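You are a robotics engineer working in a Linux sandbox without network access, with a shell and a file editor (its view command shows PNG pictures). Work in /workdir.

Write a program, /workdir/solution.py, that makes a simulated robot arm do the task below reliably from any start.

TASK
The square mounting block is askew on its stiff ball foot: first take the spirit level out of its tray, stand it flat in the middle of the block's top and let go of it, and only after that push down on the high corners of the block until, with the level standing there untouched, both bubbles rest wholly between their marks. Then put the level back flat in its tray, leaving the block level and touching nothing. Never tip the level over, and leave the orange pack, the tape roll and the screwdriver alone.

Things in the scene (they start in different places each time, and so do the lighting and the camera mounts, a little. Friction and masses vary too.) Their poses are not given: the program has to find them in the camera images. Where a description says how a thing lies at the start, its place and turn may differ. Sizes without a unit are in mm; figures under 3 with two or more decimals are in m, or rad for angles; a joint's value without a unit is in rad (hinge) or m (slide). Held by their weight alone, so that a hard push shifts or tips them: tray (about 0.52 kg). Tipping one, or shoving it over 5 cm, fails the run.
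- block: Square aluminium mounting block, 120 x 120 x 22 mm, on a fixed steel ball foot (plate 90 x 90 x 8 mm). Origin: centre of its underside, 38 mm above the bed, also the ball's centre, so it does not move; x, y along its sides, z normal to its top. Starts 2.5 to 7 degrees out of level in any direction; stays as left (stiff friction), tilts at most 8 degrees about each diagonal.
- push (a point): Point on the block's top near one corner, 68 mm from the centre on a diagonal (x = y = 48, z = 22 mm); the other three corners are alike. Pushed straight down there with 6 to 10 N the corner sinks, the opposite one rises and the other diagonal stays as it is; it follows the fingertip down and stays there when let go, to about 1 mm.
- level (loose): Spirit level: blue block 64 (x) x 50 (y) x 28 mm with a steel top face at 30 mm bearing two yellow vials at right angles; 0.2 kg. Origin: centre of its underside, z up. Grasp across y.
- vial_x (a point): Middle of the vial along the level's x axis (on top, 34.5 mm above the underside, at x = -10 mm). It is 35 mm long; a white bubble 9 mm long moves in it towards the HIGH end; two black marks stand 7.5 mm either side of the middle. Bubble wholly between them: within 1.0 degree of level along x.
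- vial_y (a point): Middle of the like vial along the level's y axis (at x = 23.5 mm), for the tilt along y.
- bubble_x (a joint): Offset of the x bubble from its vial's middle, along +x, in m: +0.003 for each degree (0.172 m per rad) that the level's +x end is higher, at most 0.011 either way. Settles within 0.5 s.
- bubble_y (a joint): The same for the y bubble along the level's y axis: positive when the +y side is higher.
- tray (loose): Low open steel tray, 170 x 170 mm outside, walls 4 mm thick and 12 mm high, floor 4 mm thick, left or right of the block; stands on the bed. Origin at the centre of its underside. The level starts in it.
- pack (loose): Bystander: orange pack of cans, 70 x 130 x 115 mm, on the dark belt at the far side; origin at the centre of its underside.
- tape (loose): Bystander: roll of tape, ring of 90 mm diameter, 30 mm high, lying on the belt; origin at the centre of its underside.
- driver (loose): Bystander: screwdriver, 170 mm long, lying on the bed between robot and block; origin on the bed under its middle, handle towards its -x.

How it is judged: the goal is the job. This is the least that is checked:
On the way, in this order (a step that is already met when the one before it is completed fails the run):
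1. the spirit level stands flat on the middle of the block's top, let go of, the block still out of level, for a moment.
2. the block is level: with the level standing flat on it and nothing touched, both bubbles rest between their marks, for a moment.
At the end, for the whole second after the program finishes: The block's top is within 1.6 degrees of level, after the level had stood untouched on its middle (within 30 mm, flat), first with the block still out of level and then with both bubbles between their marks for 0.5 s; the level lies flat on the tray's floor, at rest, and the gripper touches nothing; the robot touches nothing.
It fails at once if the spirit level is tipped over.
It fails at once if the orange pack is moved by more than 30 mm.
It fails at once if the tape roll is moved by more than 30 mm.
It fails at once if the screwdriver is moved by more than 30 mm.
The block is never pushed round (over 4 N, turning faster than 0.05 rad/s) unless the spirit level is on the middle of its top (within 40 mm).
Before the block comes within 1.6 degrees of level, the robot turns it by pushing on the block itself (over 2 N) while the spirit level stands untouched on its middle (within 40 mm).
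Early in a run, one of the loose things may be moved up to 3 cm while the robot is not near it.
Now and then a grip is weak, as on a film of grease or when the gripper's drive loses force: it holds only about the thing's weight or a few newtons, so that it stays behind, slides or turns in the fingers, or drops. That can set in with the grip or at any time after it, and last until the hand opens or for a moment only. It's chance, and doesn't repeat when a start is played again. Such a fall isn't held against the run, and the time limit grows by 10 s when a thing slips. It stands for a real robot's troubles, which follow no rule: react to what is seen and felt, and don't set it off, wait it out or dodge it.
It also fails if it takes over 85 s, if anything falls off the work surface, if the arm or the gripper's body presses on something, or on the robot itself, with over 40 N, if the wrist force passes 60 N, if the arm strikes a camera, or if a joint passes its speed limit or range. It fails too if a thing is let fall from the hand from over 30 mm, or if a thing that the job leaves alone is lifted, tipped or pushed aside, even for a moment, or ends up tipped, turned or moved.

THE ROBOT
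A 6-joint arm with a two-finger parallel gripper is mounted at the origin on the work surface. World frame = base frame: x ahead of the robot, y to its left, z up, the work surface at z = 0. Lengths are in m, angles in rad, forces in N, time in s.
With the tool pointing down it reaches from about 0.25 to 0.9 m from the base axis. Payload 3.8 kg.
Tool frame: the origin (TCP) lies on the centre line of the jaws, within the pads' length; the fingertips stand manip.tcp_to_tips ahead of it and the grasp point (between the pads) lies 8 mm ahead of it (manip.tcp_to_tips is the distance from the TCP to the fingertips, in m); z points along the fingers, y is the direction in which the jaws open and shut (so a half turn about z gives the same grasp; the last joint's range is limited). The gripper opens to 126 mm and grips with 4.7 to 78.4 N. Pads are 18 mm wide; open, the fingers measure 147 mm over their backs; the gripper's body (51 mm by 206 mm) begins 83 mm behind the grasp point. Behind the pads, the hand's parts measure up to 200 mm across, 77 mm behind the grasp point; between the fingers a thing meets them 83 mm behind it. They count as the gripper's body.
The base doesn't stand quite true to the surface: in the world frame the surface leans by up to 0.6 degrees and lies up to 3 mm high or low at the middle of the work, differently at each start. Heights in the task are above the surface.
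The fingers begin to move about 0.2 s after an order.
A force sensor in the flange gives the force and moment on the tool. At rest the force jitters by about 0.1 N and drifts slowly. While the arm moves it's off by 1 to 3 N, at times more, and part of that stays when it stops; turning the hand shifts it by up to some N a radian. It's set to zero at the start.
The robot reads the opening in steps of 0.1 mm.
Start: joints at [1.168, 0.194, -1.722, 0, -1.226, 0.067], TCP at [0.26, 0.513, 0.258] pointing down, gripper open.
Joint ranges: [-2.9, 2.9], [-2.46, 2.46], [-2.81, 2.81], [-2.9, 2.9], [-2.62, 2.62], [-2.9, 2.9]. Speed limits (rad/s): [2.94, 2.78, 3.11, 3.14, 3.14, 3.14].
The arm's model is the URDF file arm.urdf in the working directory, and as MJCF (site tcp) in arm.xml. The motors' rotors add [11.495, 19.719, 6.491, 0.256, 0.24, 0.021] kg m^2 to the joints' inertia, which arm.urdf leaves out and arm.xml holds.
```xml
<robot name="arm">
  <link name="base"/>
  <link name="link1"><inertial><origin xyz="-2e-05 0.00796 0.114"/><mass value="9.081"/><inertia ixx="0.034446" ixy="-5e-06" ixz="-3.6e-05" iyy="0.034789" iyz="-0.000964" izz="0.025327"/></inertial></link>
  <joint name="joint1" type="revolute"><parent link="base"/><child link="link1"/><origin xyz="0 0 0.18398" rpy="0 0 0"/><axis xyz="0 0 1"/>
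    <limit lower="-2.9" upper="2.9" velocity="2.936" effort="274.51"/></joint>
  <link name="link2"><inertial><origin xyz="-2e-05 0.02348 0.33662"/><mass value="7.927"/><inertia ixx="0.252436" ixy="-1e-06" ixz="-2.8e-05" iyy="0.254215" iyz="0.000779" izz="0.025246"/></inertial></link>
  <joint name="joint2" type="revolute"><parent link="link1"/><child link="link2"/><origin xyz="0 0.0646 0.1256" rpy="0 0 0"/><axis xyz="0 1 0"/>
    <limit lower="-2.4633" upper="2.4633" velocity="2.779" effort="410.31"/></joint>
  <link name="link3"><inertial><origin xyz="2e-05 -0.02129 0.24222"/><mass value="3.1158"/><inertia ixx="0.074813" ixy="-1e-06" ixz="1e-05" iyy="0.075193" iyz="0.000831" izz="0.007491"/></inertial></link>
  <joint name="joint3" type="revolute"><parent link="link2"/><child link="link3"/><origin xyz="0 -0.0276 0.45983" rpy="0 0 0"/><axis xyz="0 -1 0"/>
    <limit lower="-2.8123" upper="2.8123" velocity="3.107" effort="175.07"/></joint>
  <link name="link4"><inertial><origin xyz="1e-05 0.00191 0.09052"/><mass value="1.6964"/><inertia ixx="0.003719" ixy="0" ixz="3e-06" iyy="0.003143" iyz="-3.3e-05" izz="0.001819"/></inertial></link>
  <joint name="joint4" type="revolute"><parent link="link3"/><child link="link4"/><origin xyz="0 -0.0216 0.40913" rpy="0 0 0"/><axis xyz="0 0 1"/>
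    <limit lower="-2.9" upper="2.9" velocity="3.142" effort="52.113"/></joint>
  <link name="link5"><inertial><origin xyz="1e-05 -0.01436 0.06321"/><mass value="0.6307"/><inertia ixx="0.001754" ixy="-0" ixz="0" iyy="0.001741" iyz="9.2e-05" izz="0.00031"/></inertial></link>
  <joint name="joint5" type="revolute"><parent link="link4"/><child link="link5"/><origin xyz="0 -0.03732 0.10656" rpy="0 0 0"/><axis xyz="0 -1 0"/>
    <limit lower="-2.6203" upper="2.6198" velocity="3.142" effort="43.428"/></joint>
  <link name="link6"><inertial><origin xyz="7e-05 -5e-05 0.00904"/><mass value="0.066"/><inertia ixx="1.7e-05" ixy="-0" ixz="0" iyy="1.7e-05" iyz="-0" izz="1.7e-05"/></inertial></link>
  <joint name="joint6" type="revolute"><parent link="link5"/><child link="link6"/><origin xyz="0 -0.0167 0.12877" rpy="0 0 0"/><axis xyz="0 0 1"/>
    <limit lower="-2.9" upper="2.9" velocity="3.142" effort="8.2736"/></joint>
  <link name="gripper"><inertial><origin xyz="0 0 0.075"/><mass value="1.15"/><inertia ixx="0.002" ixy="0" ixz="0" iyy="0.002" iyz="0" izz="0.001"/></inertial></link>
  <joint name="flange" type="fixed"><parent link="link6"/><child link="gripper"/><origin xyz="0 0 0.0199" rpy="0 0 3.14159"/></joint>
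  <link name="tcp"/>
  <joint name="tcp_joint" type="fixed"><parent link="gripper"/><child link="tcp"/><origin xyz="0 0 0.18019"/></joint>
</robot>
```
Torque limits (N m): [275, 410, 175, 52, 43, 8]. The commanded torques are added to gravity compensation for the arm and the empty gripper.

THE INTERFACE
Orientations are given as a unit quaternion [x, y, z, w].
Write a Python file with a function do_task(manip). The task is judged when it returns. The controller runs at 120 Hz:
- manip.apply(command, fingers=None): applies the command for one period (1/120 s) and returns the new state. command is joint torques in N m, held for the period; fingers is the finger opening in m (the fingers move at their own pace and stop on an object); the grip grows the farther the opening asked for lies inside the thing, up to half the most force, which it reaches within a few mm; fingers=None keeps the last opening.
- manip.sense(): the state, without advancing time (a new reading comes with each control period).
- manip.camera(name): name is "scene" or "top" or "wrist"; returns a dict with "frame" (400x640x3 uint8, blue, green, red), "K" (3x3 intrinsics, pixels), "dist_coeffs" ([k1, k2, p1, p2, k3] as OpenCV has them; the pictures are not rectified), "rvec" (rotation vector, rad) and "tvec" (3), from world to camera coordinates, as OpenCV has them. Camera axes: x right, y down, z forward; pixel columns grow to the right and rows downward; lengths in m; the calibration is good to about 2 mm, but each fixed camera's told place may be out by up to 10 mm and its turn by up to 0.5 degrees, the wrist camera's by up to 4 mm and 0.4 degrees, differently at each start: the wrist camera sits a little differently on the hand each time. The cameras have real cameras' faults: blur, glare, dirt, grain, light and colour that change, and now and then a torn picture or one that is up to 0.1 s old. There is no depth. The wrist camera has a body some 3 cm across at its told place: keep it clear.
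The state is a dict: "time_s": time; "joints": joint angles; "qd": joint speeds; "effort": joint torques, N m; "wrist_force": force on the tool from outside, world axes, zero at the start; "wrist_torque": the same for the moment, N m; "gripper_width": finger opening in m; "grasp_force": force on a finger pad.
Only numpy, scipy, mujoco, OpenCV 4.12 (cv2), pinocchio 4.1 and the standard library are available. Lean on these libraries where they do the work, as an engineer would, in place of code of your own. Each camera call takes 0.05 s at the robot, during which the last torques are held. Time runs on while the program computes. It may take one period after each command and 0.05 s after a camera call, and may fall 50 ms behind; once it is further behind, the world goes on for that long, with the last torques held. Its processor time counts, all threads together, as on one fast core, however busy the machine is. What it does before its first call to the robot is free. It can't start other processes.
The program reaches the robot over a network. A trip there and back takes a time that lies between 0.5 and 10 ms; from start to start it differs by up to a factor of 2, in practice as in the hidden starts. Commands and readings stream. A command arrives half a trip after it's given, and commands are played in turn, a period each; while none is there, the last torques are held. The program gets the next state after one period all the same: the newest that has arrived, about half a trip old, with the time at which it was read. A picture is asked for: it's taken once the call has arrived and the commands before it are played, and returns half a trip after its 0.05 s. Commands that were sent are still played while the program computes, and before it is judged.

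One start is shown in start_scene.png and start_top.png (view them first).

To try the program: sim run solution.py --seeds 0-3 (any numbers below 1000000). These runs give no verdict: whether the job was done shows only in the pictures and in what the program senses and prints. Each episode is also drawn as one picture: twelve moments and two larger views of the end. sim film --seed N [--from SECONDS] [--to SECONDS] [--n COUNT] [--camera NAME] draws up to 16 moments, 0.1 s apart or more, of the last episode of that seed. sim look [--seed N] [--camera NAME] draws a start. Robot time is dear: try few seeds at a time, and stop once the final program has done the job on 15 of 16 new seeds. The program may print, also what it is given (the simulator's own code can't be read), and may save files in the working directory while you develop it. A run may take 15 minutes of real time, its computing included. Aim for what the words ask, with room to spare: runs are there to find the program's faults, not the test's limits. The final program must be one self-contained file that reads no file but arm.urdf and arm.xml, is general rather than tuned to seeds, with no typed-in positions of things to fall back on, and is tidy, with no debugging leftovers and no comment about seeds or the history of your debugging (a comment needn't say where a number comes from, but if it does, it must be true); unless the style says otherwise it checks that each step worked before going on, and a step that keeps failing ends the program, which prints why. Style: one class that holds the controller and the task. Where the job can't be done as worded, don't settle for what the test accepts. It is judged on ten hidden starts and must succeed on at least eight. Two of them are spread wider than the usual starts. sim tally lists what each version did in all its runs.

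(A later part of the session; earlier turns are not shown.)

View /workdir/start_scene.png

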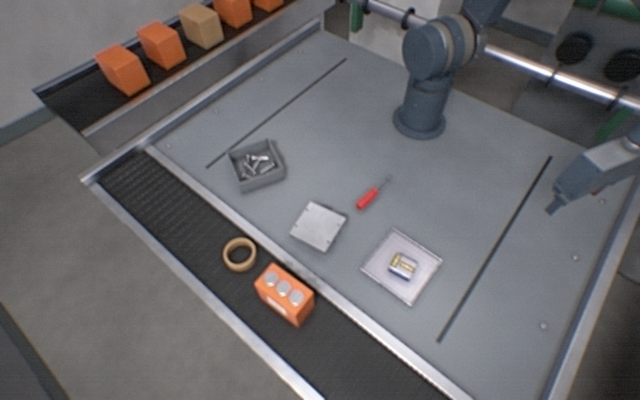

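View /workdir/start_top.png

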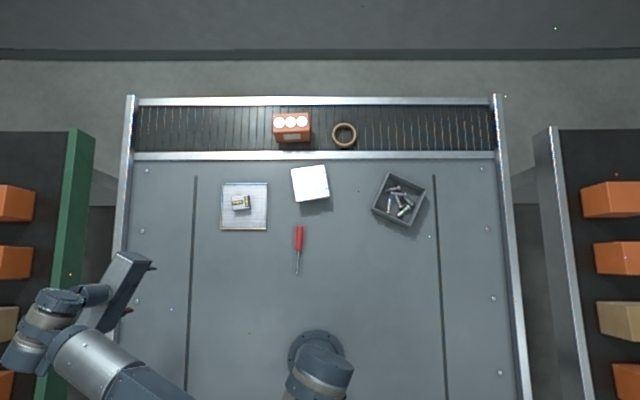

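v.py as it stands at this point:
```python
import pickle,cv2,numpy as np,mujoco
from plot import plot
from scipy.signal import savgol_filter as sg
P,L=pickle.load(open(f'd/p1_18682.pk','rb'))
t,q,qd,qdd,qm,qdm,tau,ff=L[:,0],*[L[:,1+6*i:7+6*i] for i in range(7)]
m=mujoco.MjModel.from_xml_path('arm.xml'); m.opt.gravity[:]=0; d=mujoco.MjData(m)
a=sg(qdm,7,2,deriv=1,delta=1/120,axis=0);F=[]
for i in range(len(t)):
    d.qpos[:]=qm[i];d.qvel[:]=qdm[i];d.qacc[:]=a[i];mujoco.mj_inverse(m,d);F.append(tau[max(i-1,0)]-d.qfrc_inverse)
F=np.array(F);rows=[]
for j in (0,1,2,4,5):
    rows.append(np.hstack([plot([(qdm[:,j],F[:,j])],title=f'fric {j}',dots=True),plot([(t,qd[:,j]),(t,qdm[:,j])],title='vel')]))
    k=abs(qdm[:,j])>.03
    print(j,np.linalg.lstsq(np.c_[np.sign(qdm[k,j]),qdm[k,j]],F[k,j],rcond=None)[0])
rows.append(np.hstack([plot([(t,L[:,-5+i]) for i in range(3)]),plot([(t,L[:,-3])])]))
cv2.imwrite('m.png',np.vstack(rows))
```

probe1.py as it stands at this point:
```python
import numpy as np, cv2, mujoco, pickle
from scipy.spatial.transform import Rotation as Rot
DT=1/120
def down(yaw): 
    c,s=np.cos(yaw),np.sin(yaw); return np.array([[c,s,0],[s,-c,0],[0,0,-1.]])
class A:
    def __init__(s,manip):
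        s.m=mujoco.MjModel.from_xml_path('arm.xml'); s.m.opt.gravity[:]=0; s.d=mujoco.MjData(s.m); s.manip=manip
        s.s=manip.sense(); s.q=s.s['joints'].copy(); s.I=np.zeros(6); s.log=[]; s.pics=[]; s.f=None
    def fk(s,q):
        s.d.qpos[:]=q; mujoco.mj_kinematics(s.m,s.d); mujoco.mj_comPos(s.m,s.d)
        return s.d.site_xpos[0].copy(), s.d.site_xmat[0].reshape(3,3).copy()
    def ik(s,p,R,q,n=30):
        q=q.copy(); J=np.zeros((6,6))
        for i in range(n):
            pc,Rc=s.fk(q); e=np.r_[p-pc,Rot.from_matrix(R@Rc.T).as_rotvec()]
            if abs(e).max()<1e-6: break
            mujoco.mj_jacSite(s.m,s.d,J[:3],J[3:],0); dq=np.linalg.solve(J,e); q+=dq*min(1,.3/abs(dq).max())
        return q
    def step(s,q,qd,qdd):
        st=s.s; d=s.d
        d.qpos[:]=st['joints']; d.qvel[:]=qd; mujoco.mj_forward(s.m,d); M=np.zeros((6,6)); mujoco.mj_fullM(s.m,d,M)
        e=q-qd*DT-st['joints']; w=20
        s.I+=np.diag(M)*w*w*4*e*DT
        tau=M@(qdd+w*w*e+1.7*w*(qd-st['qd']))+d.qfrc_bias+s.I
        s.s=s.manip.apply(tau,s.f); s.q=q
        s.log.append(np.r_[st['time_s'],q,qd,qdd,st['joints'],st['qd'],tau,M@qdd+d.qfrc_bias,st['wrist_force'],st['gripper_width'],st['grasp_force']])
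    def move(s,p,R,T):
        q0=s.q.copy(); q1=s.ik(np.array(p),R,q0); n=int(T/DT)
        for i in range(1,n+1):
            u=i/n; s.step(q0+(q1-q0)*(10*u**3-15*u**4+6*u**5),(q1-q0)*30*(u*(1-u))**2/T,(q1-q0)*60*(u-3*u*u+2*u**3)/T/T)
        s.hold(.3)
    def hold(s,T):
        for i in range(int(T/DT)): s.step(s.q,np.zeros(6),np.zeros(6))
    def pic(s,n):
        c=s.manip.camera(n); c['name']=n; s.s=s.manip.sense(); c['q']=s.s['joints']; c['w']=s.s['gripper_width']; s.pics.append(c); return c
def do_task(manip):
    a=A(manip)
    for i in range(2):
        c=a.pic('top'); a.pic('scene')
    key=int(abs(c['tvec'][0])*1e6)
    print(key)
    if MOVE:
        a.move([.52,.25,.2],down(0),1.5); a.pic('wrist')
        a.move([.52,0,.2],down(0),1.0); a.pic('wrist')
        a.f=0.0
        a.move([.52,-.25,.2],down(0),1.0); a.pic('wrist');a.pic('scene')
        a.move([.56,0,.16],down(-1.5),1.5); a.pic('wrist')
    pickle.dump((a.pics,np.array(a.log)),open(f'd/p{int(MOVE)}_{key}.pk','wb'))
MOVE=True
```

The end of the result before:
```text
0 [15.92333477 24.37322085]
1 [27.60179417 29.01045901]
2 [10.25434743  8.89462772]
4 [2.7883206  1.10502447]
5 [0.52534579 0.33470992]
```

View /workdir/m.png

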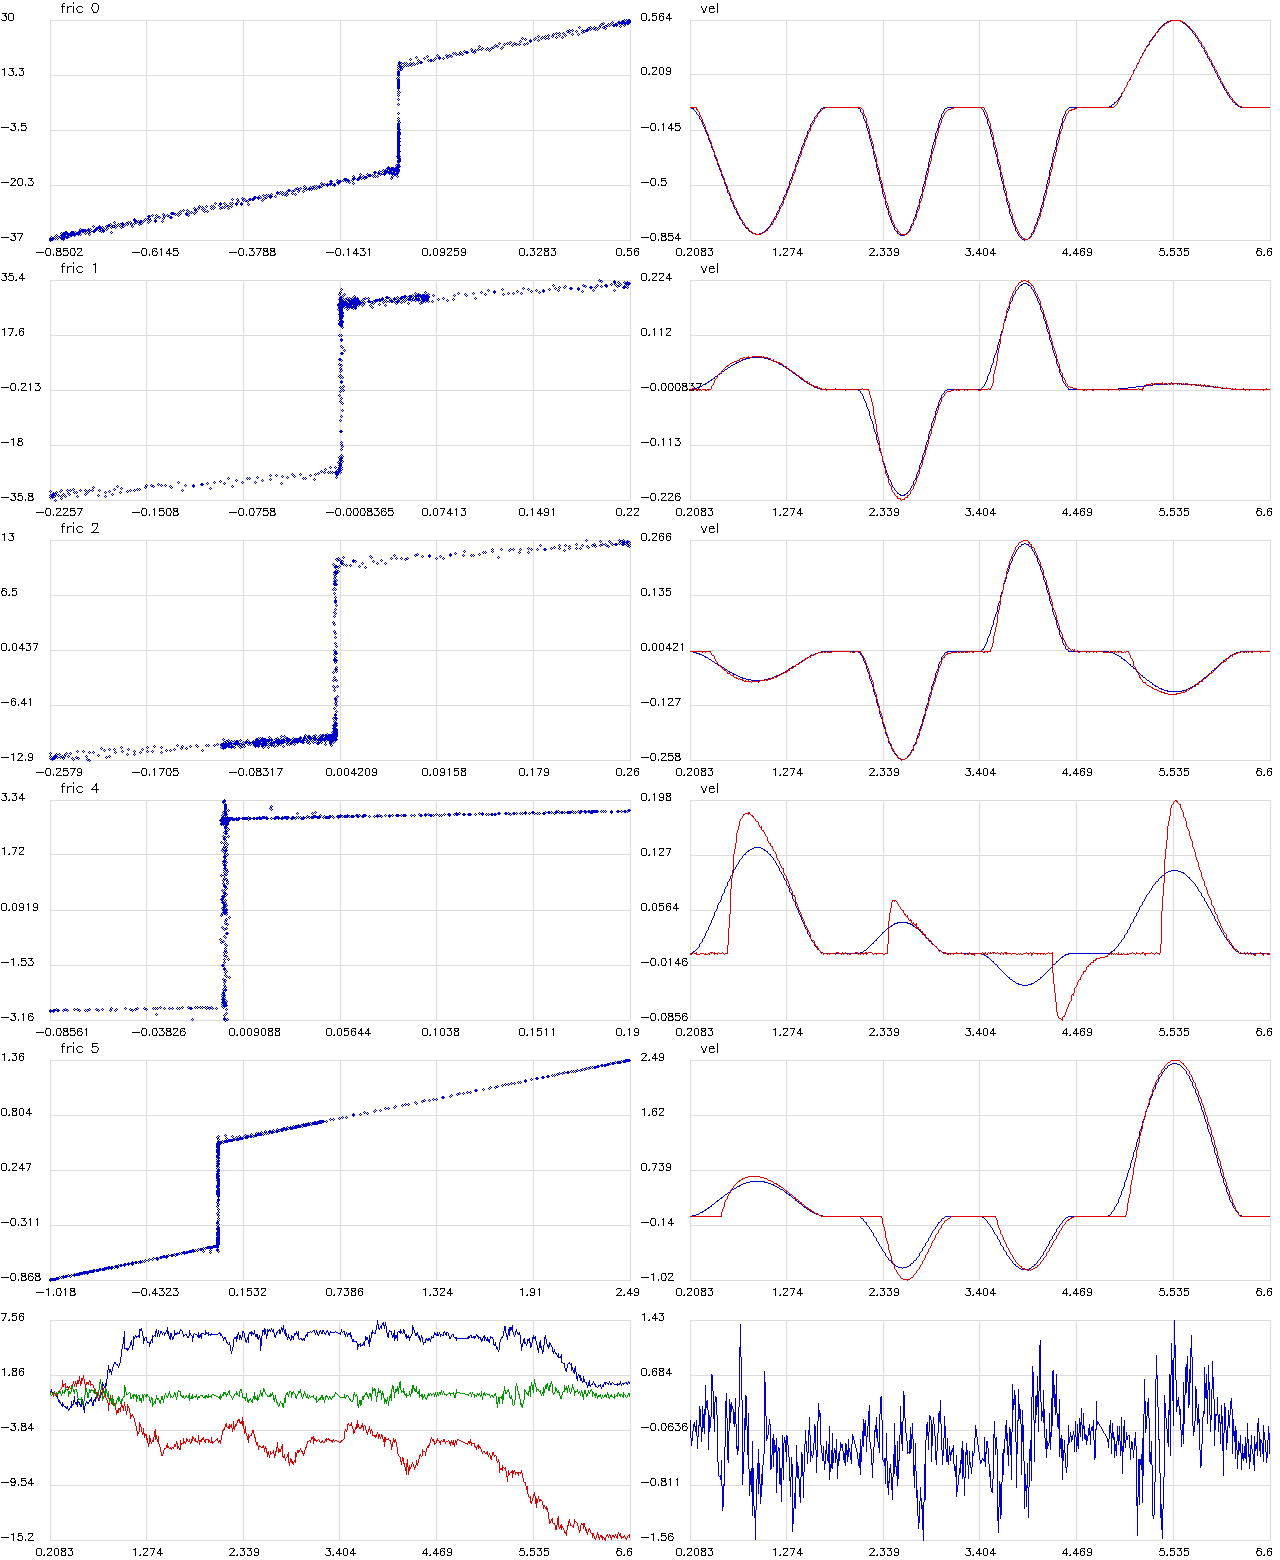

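```bash
cd /workdir; cat > co.py <<'E'
import pickle,cv2,numpy as np,glob
def proj(c,P):
    return cv2.projectPoints(P.reshape(-1,3),np.array(c['rvec']),np.array(c['tvec']),np.array(c['K']),np.array(c['dist_coeffs']))[0].reshape(P.shape[:-1]+(2,))
def rect(c,z,res=.0025):
    xs=np.arange(.80,.30,-res);ys=np.arange(.5,-.5,-res)
    X,Y=np.meshgrid(xs,ys,indexing='ij');uv=proj(c,np.dstack([X,Y,X*0+z])).astype(np.float32)
    return cv2.remap(c['frame'],uv,None,cv2.INTER_CUBIC)
if __name__=='__main__':
  rows=[]
  for f in sorted(glob.glob('d/p[01]_*.pk')):
    P,_=pickle.load(open(f,'rb'))
    rows.append(np.hstack([rect(P[0],.06),rect(P[1],.06)]))
  cv2.imwrite('m.png',np.vstack([np.hstack(rows[i:i+2]) for i in range(0,16,2)]))
E
python3 co.py
```

View /workdir/m.png

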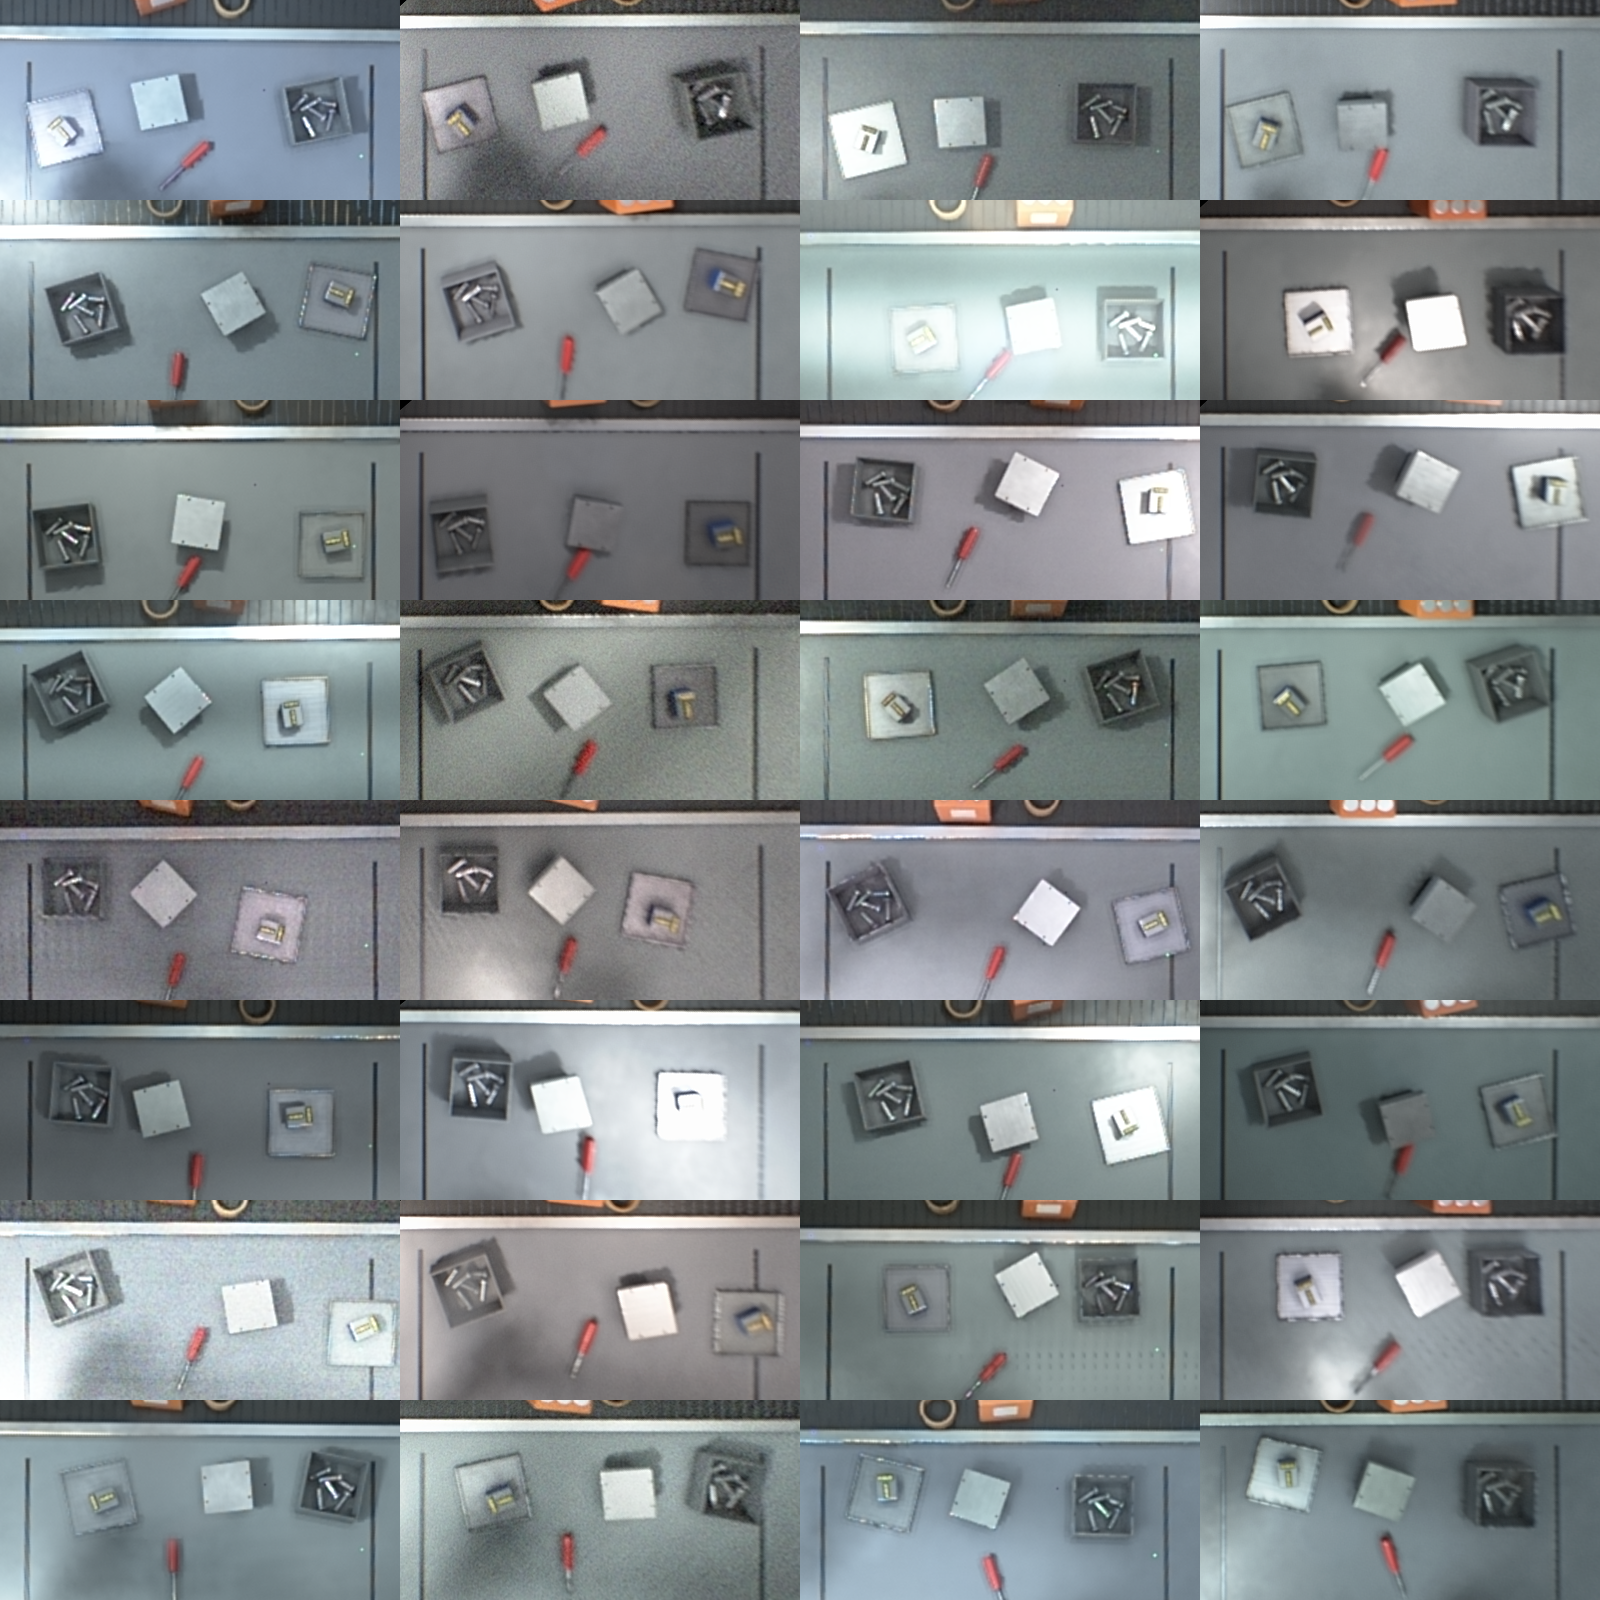

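```bash
cd /workdir; cat > co2.py <<'E'
import pickle,cv2,numpy as np,glob,time
from co import proj
def plan(c,centre,yaw,size,res):
    nx,ny=[int(round(s/res))|1 for s in size]
    u,v=np.meshgrid((np.arange(nx)-nx//2)*res,(np.arange(ny)-ny//2)*res)
    R=cv2.Rodrigues(np.array([0,0,yaw],float))[0]
    P=centre+u[...,None]*R[:,0]+v[...,None]*R[:,1]
    return cv2.remap(c['frame'],proj(c,P).astype(np.float32),None,cv2.INTER_LINEAR,borderMode=cv2.BORDER_REPLICATE).astype(np.float32),P
def square(img,side,angles,plain):
    g=np.log(cv2.GaussianBlur(img.mean(2),(0,0),.8)+20)
    gx=cv2.Sobel(g,cv2.CV_32F,1,0)/8;gy=cv2.Sobel(g,cv2.CV_32F,0,1)/8
    h,w=g.shape; out=[]; n=int(side*.6)|1
    rough=np.minimum(np.hypot(gx,gy),.05)
    rough=cv2.blur(rough,(n,n))
    for a in angles:
        tot=0
        for b in (a,a+np.pi/2):
            nrm=np.array([np.cos(b),np.sin(b)]); t=np.array([-nrm[1],nrm[0]])
            e=np.clip(gx*nrm[0]+gy*nrm[1],-.05,.05).astype(np.float32)
            r=int(side*.22)+1;k=np.zeros((2*r+1,)*2,np.float32)
            p=lambda x:tuple(np.round((r+x)*16).astype(int))
            cv2.line(k,p(-t*side*.21),p(t*side*.21),1,1,cv2.LINE_8,4)
            e=np.sqrt(cv2.dilate(abs(cv2.filter2D(e,-1,k/k.sum())),np.ones((2,2)))+1e-4)
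            for s in (-1,1):
              for u in (-1,1):
                o=s*nrm*side/2+u*t*side*.24
                tot=tot+cv2.warpAffine(e,np.c_[np.eye(2),-o],(w,h))
        out.append(tot/8-plain*np.sqrt(rough))
    return np.array(out)
def yellow(img):
    y=np.minimum(img[...,1],img[...,2])-img[...,0]-np.maximum(img[...,2]-img[...,1],0)
    return (cv2.GaussianBlur(y,(0,0),2.5)-cv2.GaussianBlur(y,(0,0),7))
rows=[]
for f in sorted(glob.glob('d/p[01]_*.pk')):
    P,_=pickle.load(open(f,'rb')); t0=time.process_time()
    res=.004;ang=np.radians(np.arange(0,90,5));R=[]
    for z,side,plain in ((.06,.12,.5),(.012,.168,0)):
        S=0
        for c in P[:2]:
            im,G=plan(c,np.array([.52,0,z]),0,(.6,1.3),res)
            s=square(im,side/res,ang,plain); S=S+np.array([cv2.dilate(x,np.ones((5,5))) for x in s])
        S=np.array([cv2.GaussianBlur(x,(0,0),1.5) for x in S])
        i=np.unravel_index(S.argmax(),S.shape); p=G[i[1:]]
        far=np.linalg.norm(G-p,axis=2)>.06
        R.append((p,ang[i[0]],side)); print('%s %.3f/%.3f'%(p.round(3),S.max(),S.max(0)[far].max()),end=' | ')
    Y=0
    for c in P[:2]:
        im,G=plan(c,np.array([.52,0,.038]),0,(.6,1.3),res); Y=Y+yellow(im)
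    Y[G[...,0]>.71]=0
    p=G[np.unravel_index(Y.argmax(),Y.shape)];far=np.linalg.norm(G-p,axis=2)>.06
    print(p.round(3),Y.max().round(1),Y[far].max().round(1),round(time.process_time()-t0,2))
    R.append((p,0,.02))
    fr=P[0]['frame'].copy()
    for p,a,s in R:
        pts=np.array([p+s/2**.5*np.array([np.cos(a+k*np.pi/2+np.pi/4),np.sin(a+k*np.pi/2+np.pi/4),0]) for k in range(4)])
        cv2.polylines(fr,[proj(P[0],pts).round().astype(np.int32)],True,(0,0,255))
    rows.append(fr[100:300,130:510])
cv2.imwrite('m.png',np.vstack([np.hstack(rows[i:i+4]) for i in range(0,16,4)]))
E
python3 co2.py
```

View /workdir/m.png

```text
[0.548 0.104 0.06 ] 0.365/0.212 | [0.492 0.352 0.012] 0.428/0.396 | [0.492 0.364 0.038] 31.6 18.4 0.65
[0.492 0.1   0.06 ] 0.325/0.229 | [0.456 0.34  0.012] 0.436/0.405 | [0.464 0.332 0.038] 28.8 19.1 0.53
[ 0.544 -0.076  0.06 ] 0.355/0.203 | [0.536 0.3   0.012] 0.426/0.400 | [ 0.568 -0.36   0.038] 31.7 16.0 0.59
[ 0.492 -0.084  0.06 ] 0.384/0.211 | [ 0.52  -0.328  0.012] 0.383/0.382 | [0.472 0.184 0.038] 19.0 9.9 0.5
[0.496 0.012 0.06 ] 0.332/0.206 | [ 0.444 -0.336  0.012] 0.438/0.421 | [ 0.452 -0.356  0.038] 28.2 17.7 0.53
[ 0.596 -0.068  0.06 ] 0.356/0.201 | [ 0.548 -0.4    0.012] 0.433/0.418 | [ 0.58  -0.412  0.038] 23.9 13.5 0.52
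[0.556 0.06  0.06 ] 0.365/0.207 | [ 0.54  -0.244  0.012] 0.430/0.422 | [ 0.536 -0.232  0.038] 26.7 17.6 0.54
[ 0.568 -0.036  0.06 ] 0.360/0.206 | [0.544 0.268 0.012] 0.441/0.407 | [0.544 0.284 0.038] 31.0 12.9 0.5
[0.572 0.096 0.06 ] 0.363/0.187 | [ 0.504 -0.168  0.012] 0.410/0.404 | [ 0.476 -0.196  0.038] 26.9 14.5 0.51
[ 0.524 -0.112  0.06 ] 0.353/0.200 | [0.544 0.34  0.012] 0.421/0.411 | [ 0.508 -0.404  0.038] 40.6 15.2 0.51
[0.536 0.1   0.06 ] 0.378/0.205 | [0.584 0.308 0.012] 0.421/0.410 | [ 0.516 -0.272  0.038] 18.9 14.4 0.52
[ 0.5  -0.02  0.06] 0.302/0.216 | [ 0.496 -0.328  0.012] 0.426/0.415 | [ 0.488 -0.324  0.038] 28.6 11.5 0.5
[ 0.532 -0.12   0.06 ] 0.385/0.209 | [ 0.476 -0.408  0.012] 0.428/0.409 | [ 0.488 -0.428  0.038] 28.6 23.3 0.51
[ 0.588 -0.064  0.06 ] 0.375/0.208 | [0.572 0.22  0.012] 0.406/0.398 | [0.576 0.232 0.038] 27.5 14.3 0.5
[ 0.576 -0.064  0.06 ] 0.365/0.203 | [ 0.584 -0.332  0.012] 0.399/0.381 | [0.536 0.268 0.038] 29.2 14.0 0.51
[0.564 0.048 0.06 ] 0.351/0.203 | [ 0.544 -0.256  0.012] 0.401/0.395 | [0.616 0.284 0.038] 31.8 14.2 0.5
```

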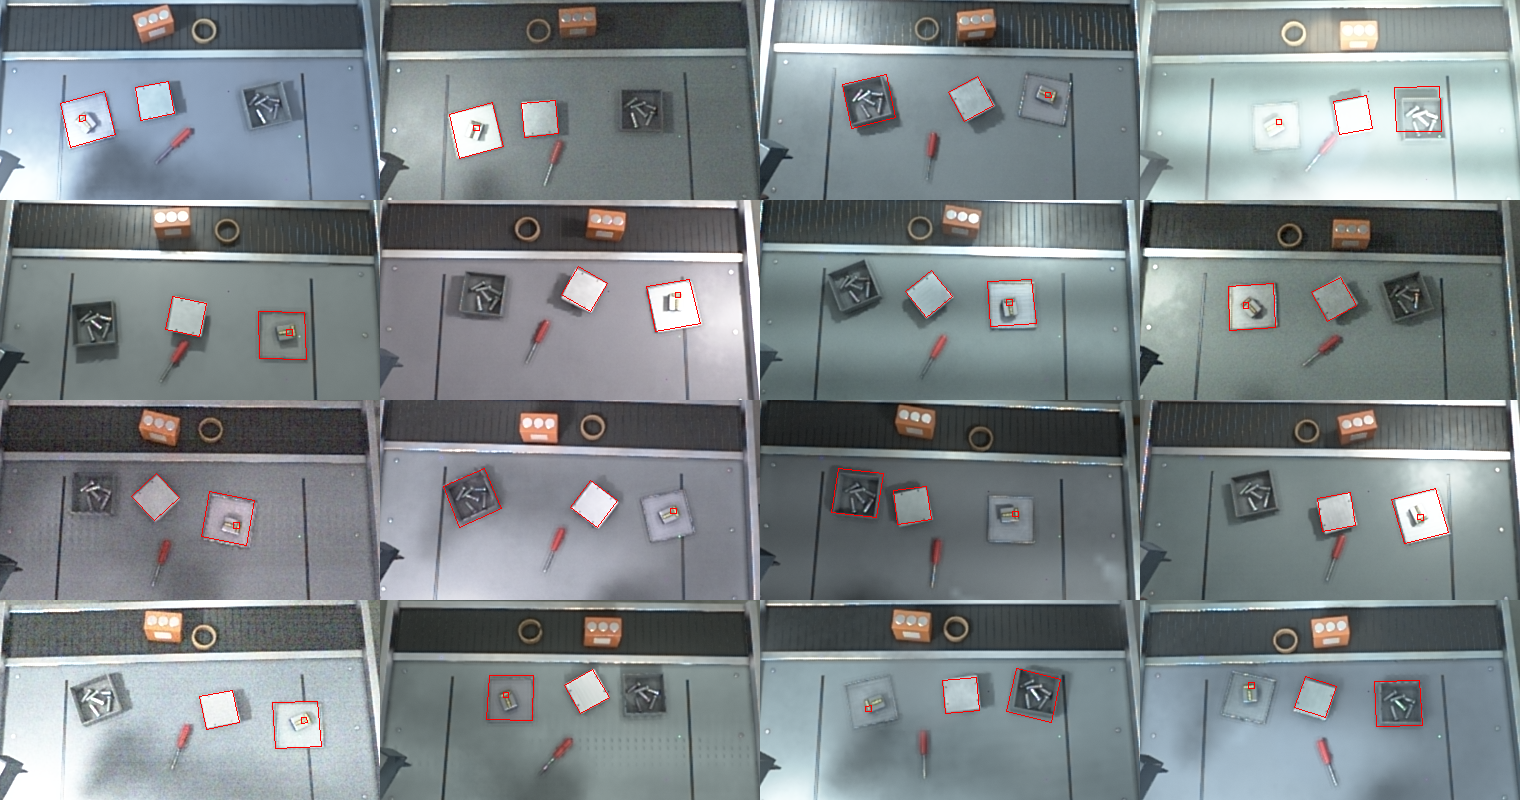

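```bash
cd /workdir; python3 - <<'E'
a=open('probe1.py').read(); b=open('co2.py').read(); c=open('co.py').read()
a=a[:a.index('def do_task')]
a=a.replace("tau=M@(qdd+w*w*e+1.7*w*(qd-st['qd']))+d.qfrc_bias+s.I","tau=M@(qdd+w*w*e+1.7*w*(qd-st['qd']))+d.qfrc_bias+s.I+np.array([15.9,27.6,10.2,2.7,2.78,.525])*np.tanh(qd/.002)+np.array([24.4,29,8.9,1.1,1.1,.335])*qd")
a=a.replace("c=s.manip.camera(n);","s.manip.apply(np.zeros(6)); c=s.manip.camera(n);")
a+=c[c.index('def proj'):c.index('def rect')]+b[b.index('def plan'):b.index('rows=[]')]
a+='''
def do_task(manip):
    a=A(manip); P=[a.pic('top'),a.pic('scene')]; key=int(abs(P[0]['tvec'][0])*1e6); print(key)
    res=.004;ang=np.radians(np.arange(0,90,5));S=0;Y=0
    for c in P:
        im,G=plan(c,np.array([.52,0,.06]),0,(.6,1.3),res)
        s=square(im,.12/res,ang,.5); S=S+np.array([cv2.dilate(x,np.ones((5,5))) for x in s])
    S=np.array([cv2.GaussianBlur(x,(0,0),1.5) for x in S]); i=np.unravel_index(S.argmax(),S.shape); b=G[i[1:]]; by=(ang[i[0]]+np.pi/4)%(np.pi/2)-np.pi/4
    for c in P:
        im,G=plan(c,np.array([.52,0,.038]),0,(.6,1.3),res); Y=Y+yellow(im)
    Y[G[...,0]>.71]=0; l=G[np.unravel_index(Y.argmax(),Y.shape)]
    def view(t,yaw,off,T,tilt=0):
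        R=Rot.from_rotvec([tilt,0,0]).as_matrix()@down(yaw); a.move(t+R@(np.array(off)*[1,1,-1]-[.071,.009,-.158]),R,T); c=a.pic('wrist'); c['t']=t; c['yaw']=by
    view(b,by+np.pi/2,[.015,0,.26],1.6)
    view(b,by,[.015,-.08,.26],1.4)
    view(b,by,[.015,.08,.26],.8)
    view(l,0,[.025,0,.35],1.2)
    view(l,0,[0,0,.2],.9)
    view(l,0,[0.04,0,.22],.7,.12)
    view(l,0,[0.04,0,.22],.7,-.12)
    pickle.dump((a.pics,np.array(a.log)),open(f'd/p2_{key}.pk','wb'))
'''
open('probe2.py','w').write(a)
E
sim run probe2.py --seeds 0,2,6,8
cat > v.py <<'E'
import pickle,cv2,numpy as np,mujoco,glob
from scipy.signal import savgol_filter as sg
np.set_printoptions(precision=4,suppress=True,linewidth=160)
m=mujoco.MjModel.from_xml_path('arm.xml'); m.opt.gravity[:]=0; d=mujoco.MjData(m)
rows=[]
for f in sorted(glob.glob('d/p2_*')):
    P,L=pickle.load(open(f,'rb'))
    t,q,qd,qdd,qm,qdm,tau,ff=L[:,0],*[L[:,1+6*i:7+6*i] for i in range(7)]
    a=sg(qdm,7,2,deriv=1,delta=1/120,axis=0);F=[]
    for i in range(len(t)):
        d.qpos[:]=qm[i];d.qvel[:]=qdm[i];d.qacc[:]=a[i];mujoco.mj_inverse(m,d);F.append(tau[max(i-1,0)]-d.qfrc_inverse)
    F=np.array(F);print(f,'maxerr',abs(q-qd/120-qm).max(0),'end',(q-qm)[-1])
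    print([np.linalg.lstsq(np.c_[np.sign(qdm[k,j]),qdm[k,j]],F[k,j],rcond=None)[0] for j in range(6) for k in [abs(qdm[:,j])>.03]])
    for c in P[2:5]:
        d.qpos[:]=c['q'];mujoco.mj_kinematics(m,d);R=d.site_xmat[0].reshape(3,3);Rc=cv2.Rodrigues(np.array(c['rvec']))[0]
        print(R.T@(-Rc.T@c['tvec']-d.site_xpos[0]),cv2.Rodrigues(R.T@Rc.T)[0].ravel(),c['K'][0,0] if hasattr(c['K'],'shape') else c['K'])
    rows.append(np.hstack([cv2.resize(P[i]['frame'],(400,250),interpolation=cv2.INTER_AREA) for i in (2,3,4,5)]))
    rows.append(np.hstack([cv2.resize(P[i]['frame'][y-80:y+80,230:410],(400,356),interpolation=cv2.INTER_CUBIC) for i,y in ((5,140),(6,120),(7,180),(8,180))]))
cv2.imwrite('m.png',np.vstack(rows[:4]));cv2.imwrite('m2.png',np.vstack(rows[4:]))
E
python3 v.py
```

View /workdir/m.png

View /workdir/m2.png

```text
seed 0: ran (11.53 s, 0.3 s of it while the program computed)
  peaks (forces smoothed over 0.04 s; joint_speed as a share of its limit): {'wrist_N': 2.14, 'joint_speed': 0.77}
  printed:
    18682
seed 2: ran (11.52 s, 0.29 s of it while the program computed)
  peaks (forces smoothed over 0.04 s; joint_speed as a share of its limit): {'wrist_N': 2.11, 'joint_speed': 0.83}
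  printed:
    30432
seed 6: ran (11.52 s, 0.28 s of it while the program computed)
  peaks (forces smoothed over 0.04 s; joint_speed as a share of its limit): {'wrist_N': 1.67, 'joint_speed': 0.74}
  printed:
    35697
seed 8: ran (11.57 s, 0.34 s of it while the program computed)
  peaks (forces smoothed over 0.04 s; joint_speed as a share of its limit): {'wrist_N': 1.66, 'joint_speed': 0.78}
  printed:
    46865
seed 0 drawn, picture: /workdir/pics/film_21_0.png
seed 2 drawn, picture: /workdir/pics/film_21_2.png
seed 6 drawn, picture: /workdir/pics/film_21_6.png
seed 8 drawn, picture: /workdir/pics/film_21_8.png
4 run
d/p2_18682.pk maxerr [0.0022 0.001  0.0011 0.0166 0.0039 0.0059] end [ 0.0006  0.0004  0.0004 -0.0005 -0.0004  0.0028]
[array([16.1347, 23.8855]), array([27.4306, 31.4799]), array([10.1196,  9.2776]), array([3.9098, 1.6148]), array([2.7897, 1.102 ]), array([0.5254, 0.3347])]
[ 0.0712  0.009  -0.1585] [-0.19   -0.1906  1.5608] 355.5111111111111
[ 0.0712  0.009  -0.1585] [-0.19   -0.1906  1.5608] 355.5111111111111
[ 0.0712  0.009  -0.1585] [-0.19   -0.1906  1.5608] 355.5111111111111
d/p2_30432.pk maxerr [0.0021 0.0015 0.0016 0.0162 0.0073 0.0066] end [ 0.0006  0.0004  0.0004 -0.0005 -0.0002  0.0026]
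[array([16.1687, 23.8509]), array([27.6603, 29.5063]), array([10.103 ,  9.2223]), array([3.9124, 1.6091]), array([2.7912, 1.0959]), array([0.5253, 0.3349])]
[ 0.0712  0.009  -0.1585] [-0.19   -0.1906  1.5608] 355.5111111111111
[ 0.0712  0.009  -0.1585] [-0.19   -0.1906  1.5608] 355.5111111111111
[ 0.0712  0.009  -0.1585] [-0.19   -0.1906  1.5608] 355.5111111111111
d/p2_35697.pk maxerr [0.002  0.0019 0.0025 0.016  0.0028 0.0072] end [ 0.0007 -0.0003 -0.0005 -0.0005  0.0006  0.0037]
[array([16.1541, 23.8312]), array([26.691 , 32.0186]), array([10.0537,  9.3425]), array([3.8983, 1.6405]), array([2.7883, 1.0974]), array([0.5255, 0.3347])]
[ 0.0712  0.009  -0.1585] [-0.19   -0.1906  1.5608] 355.5111111111111
[ 0.0712  0.009  -0.1585] [-0.19   -0.1906  1.5608] 355.5111111111111
[ 0.0712  0.009  -0.1585] [-0.19   -0.1906  1.5608] 355.5111111111111
d/p2_46865.pk maxerr [0.0028 0.0012 0.0017 0.0159 0.0054 0.0062] end [ 0.0006 -0.0004 -0.0005 -0.0005  0.0007  0.0031]
[array([16.1145, 23.943 ]), array([27.1033, 32.6555]), array([10.079 ,  9.3914]), array([3.9168, 1.606 ]), array([2.7886, 1.0992]), array([0.5256, 0.3345])]
[ 0.0712  0.009  -0.1584] [-0.19   -0.1906  1.5608] 355.5111111111111
[ 0.0712  0.009  -0.1585] [-0.19   -0.1906  1.5608] 355.5111111111111
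[ 0.0712  0.009  -0.1585] [-0.19   -0.1906  1.5608] 355.5111111111111
```

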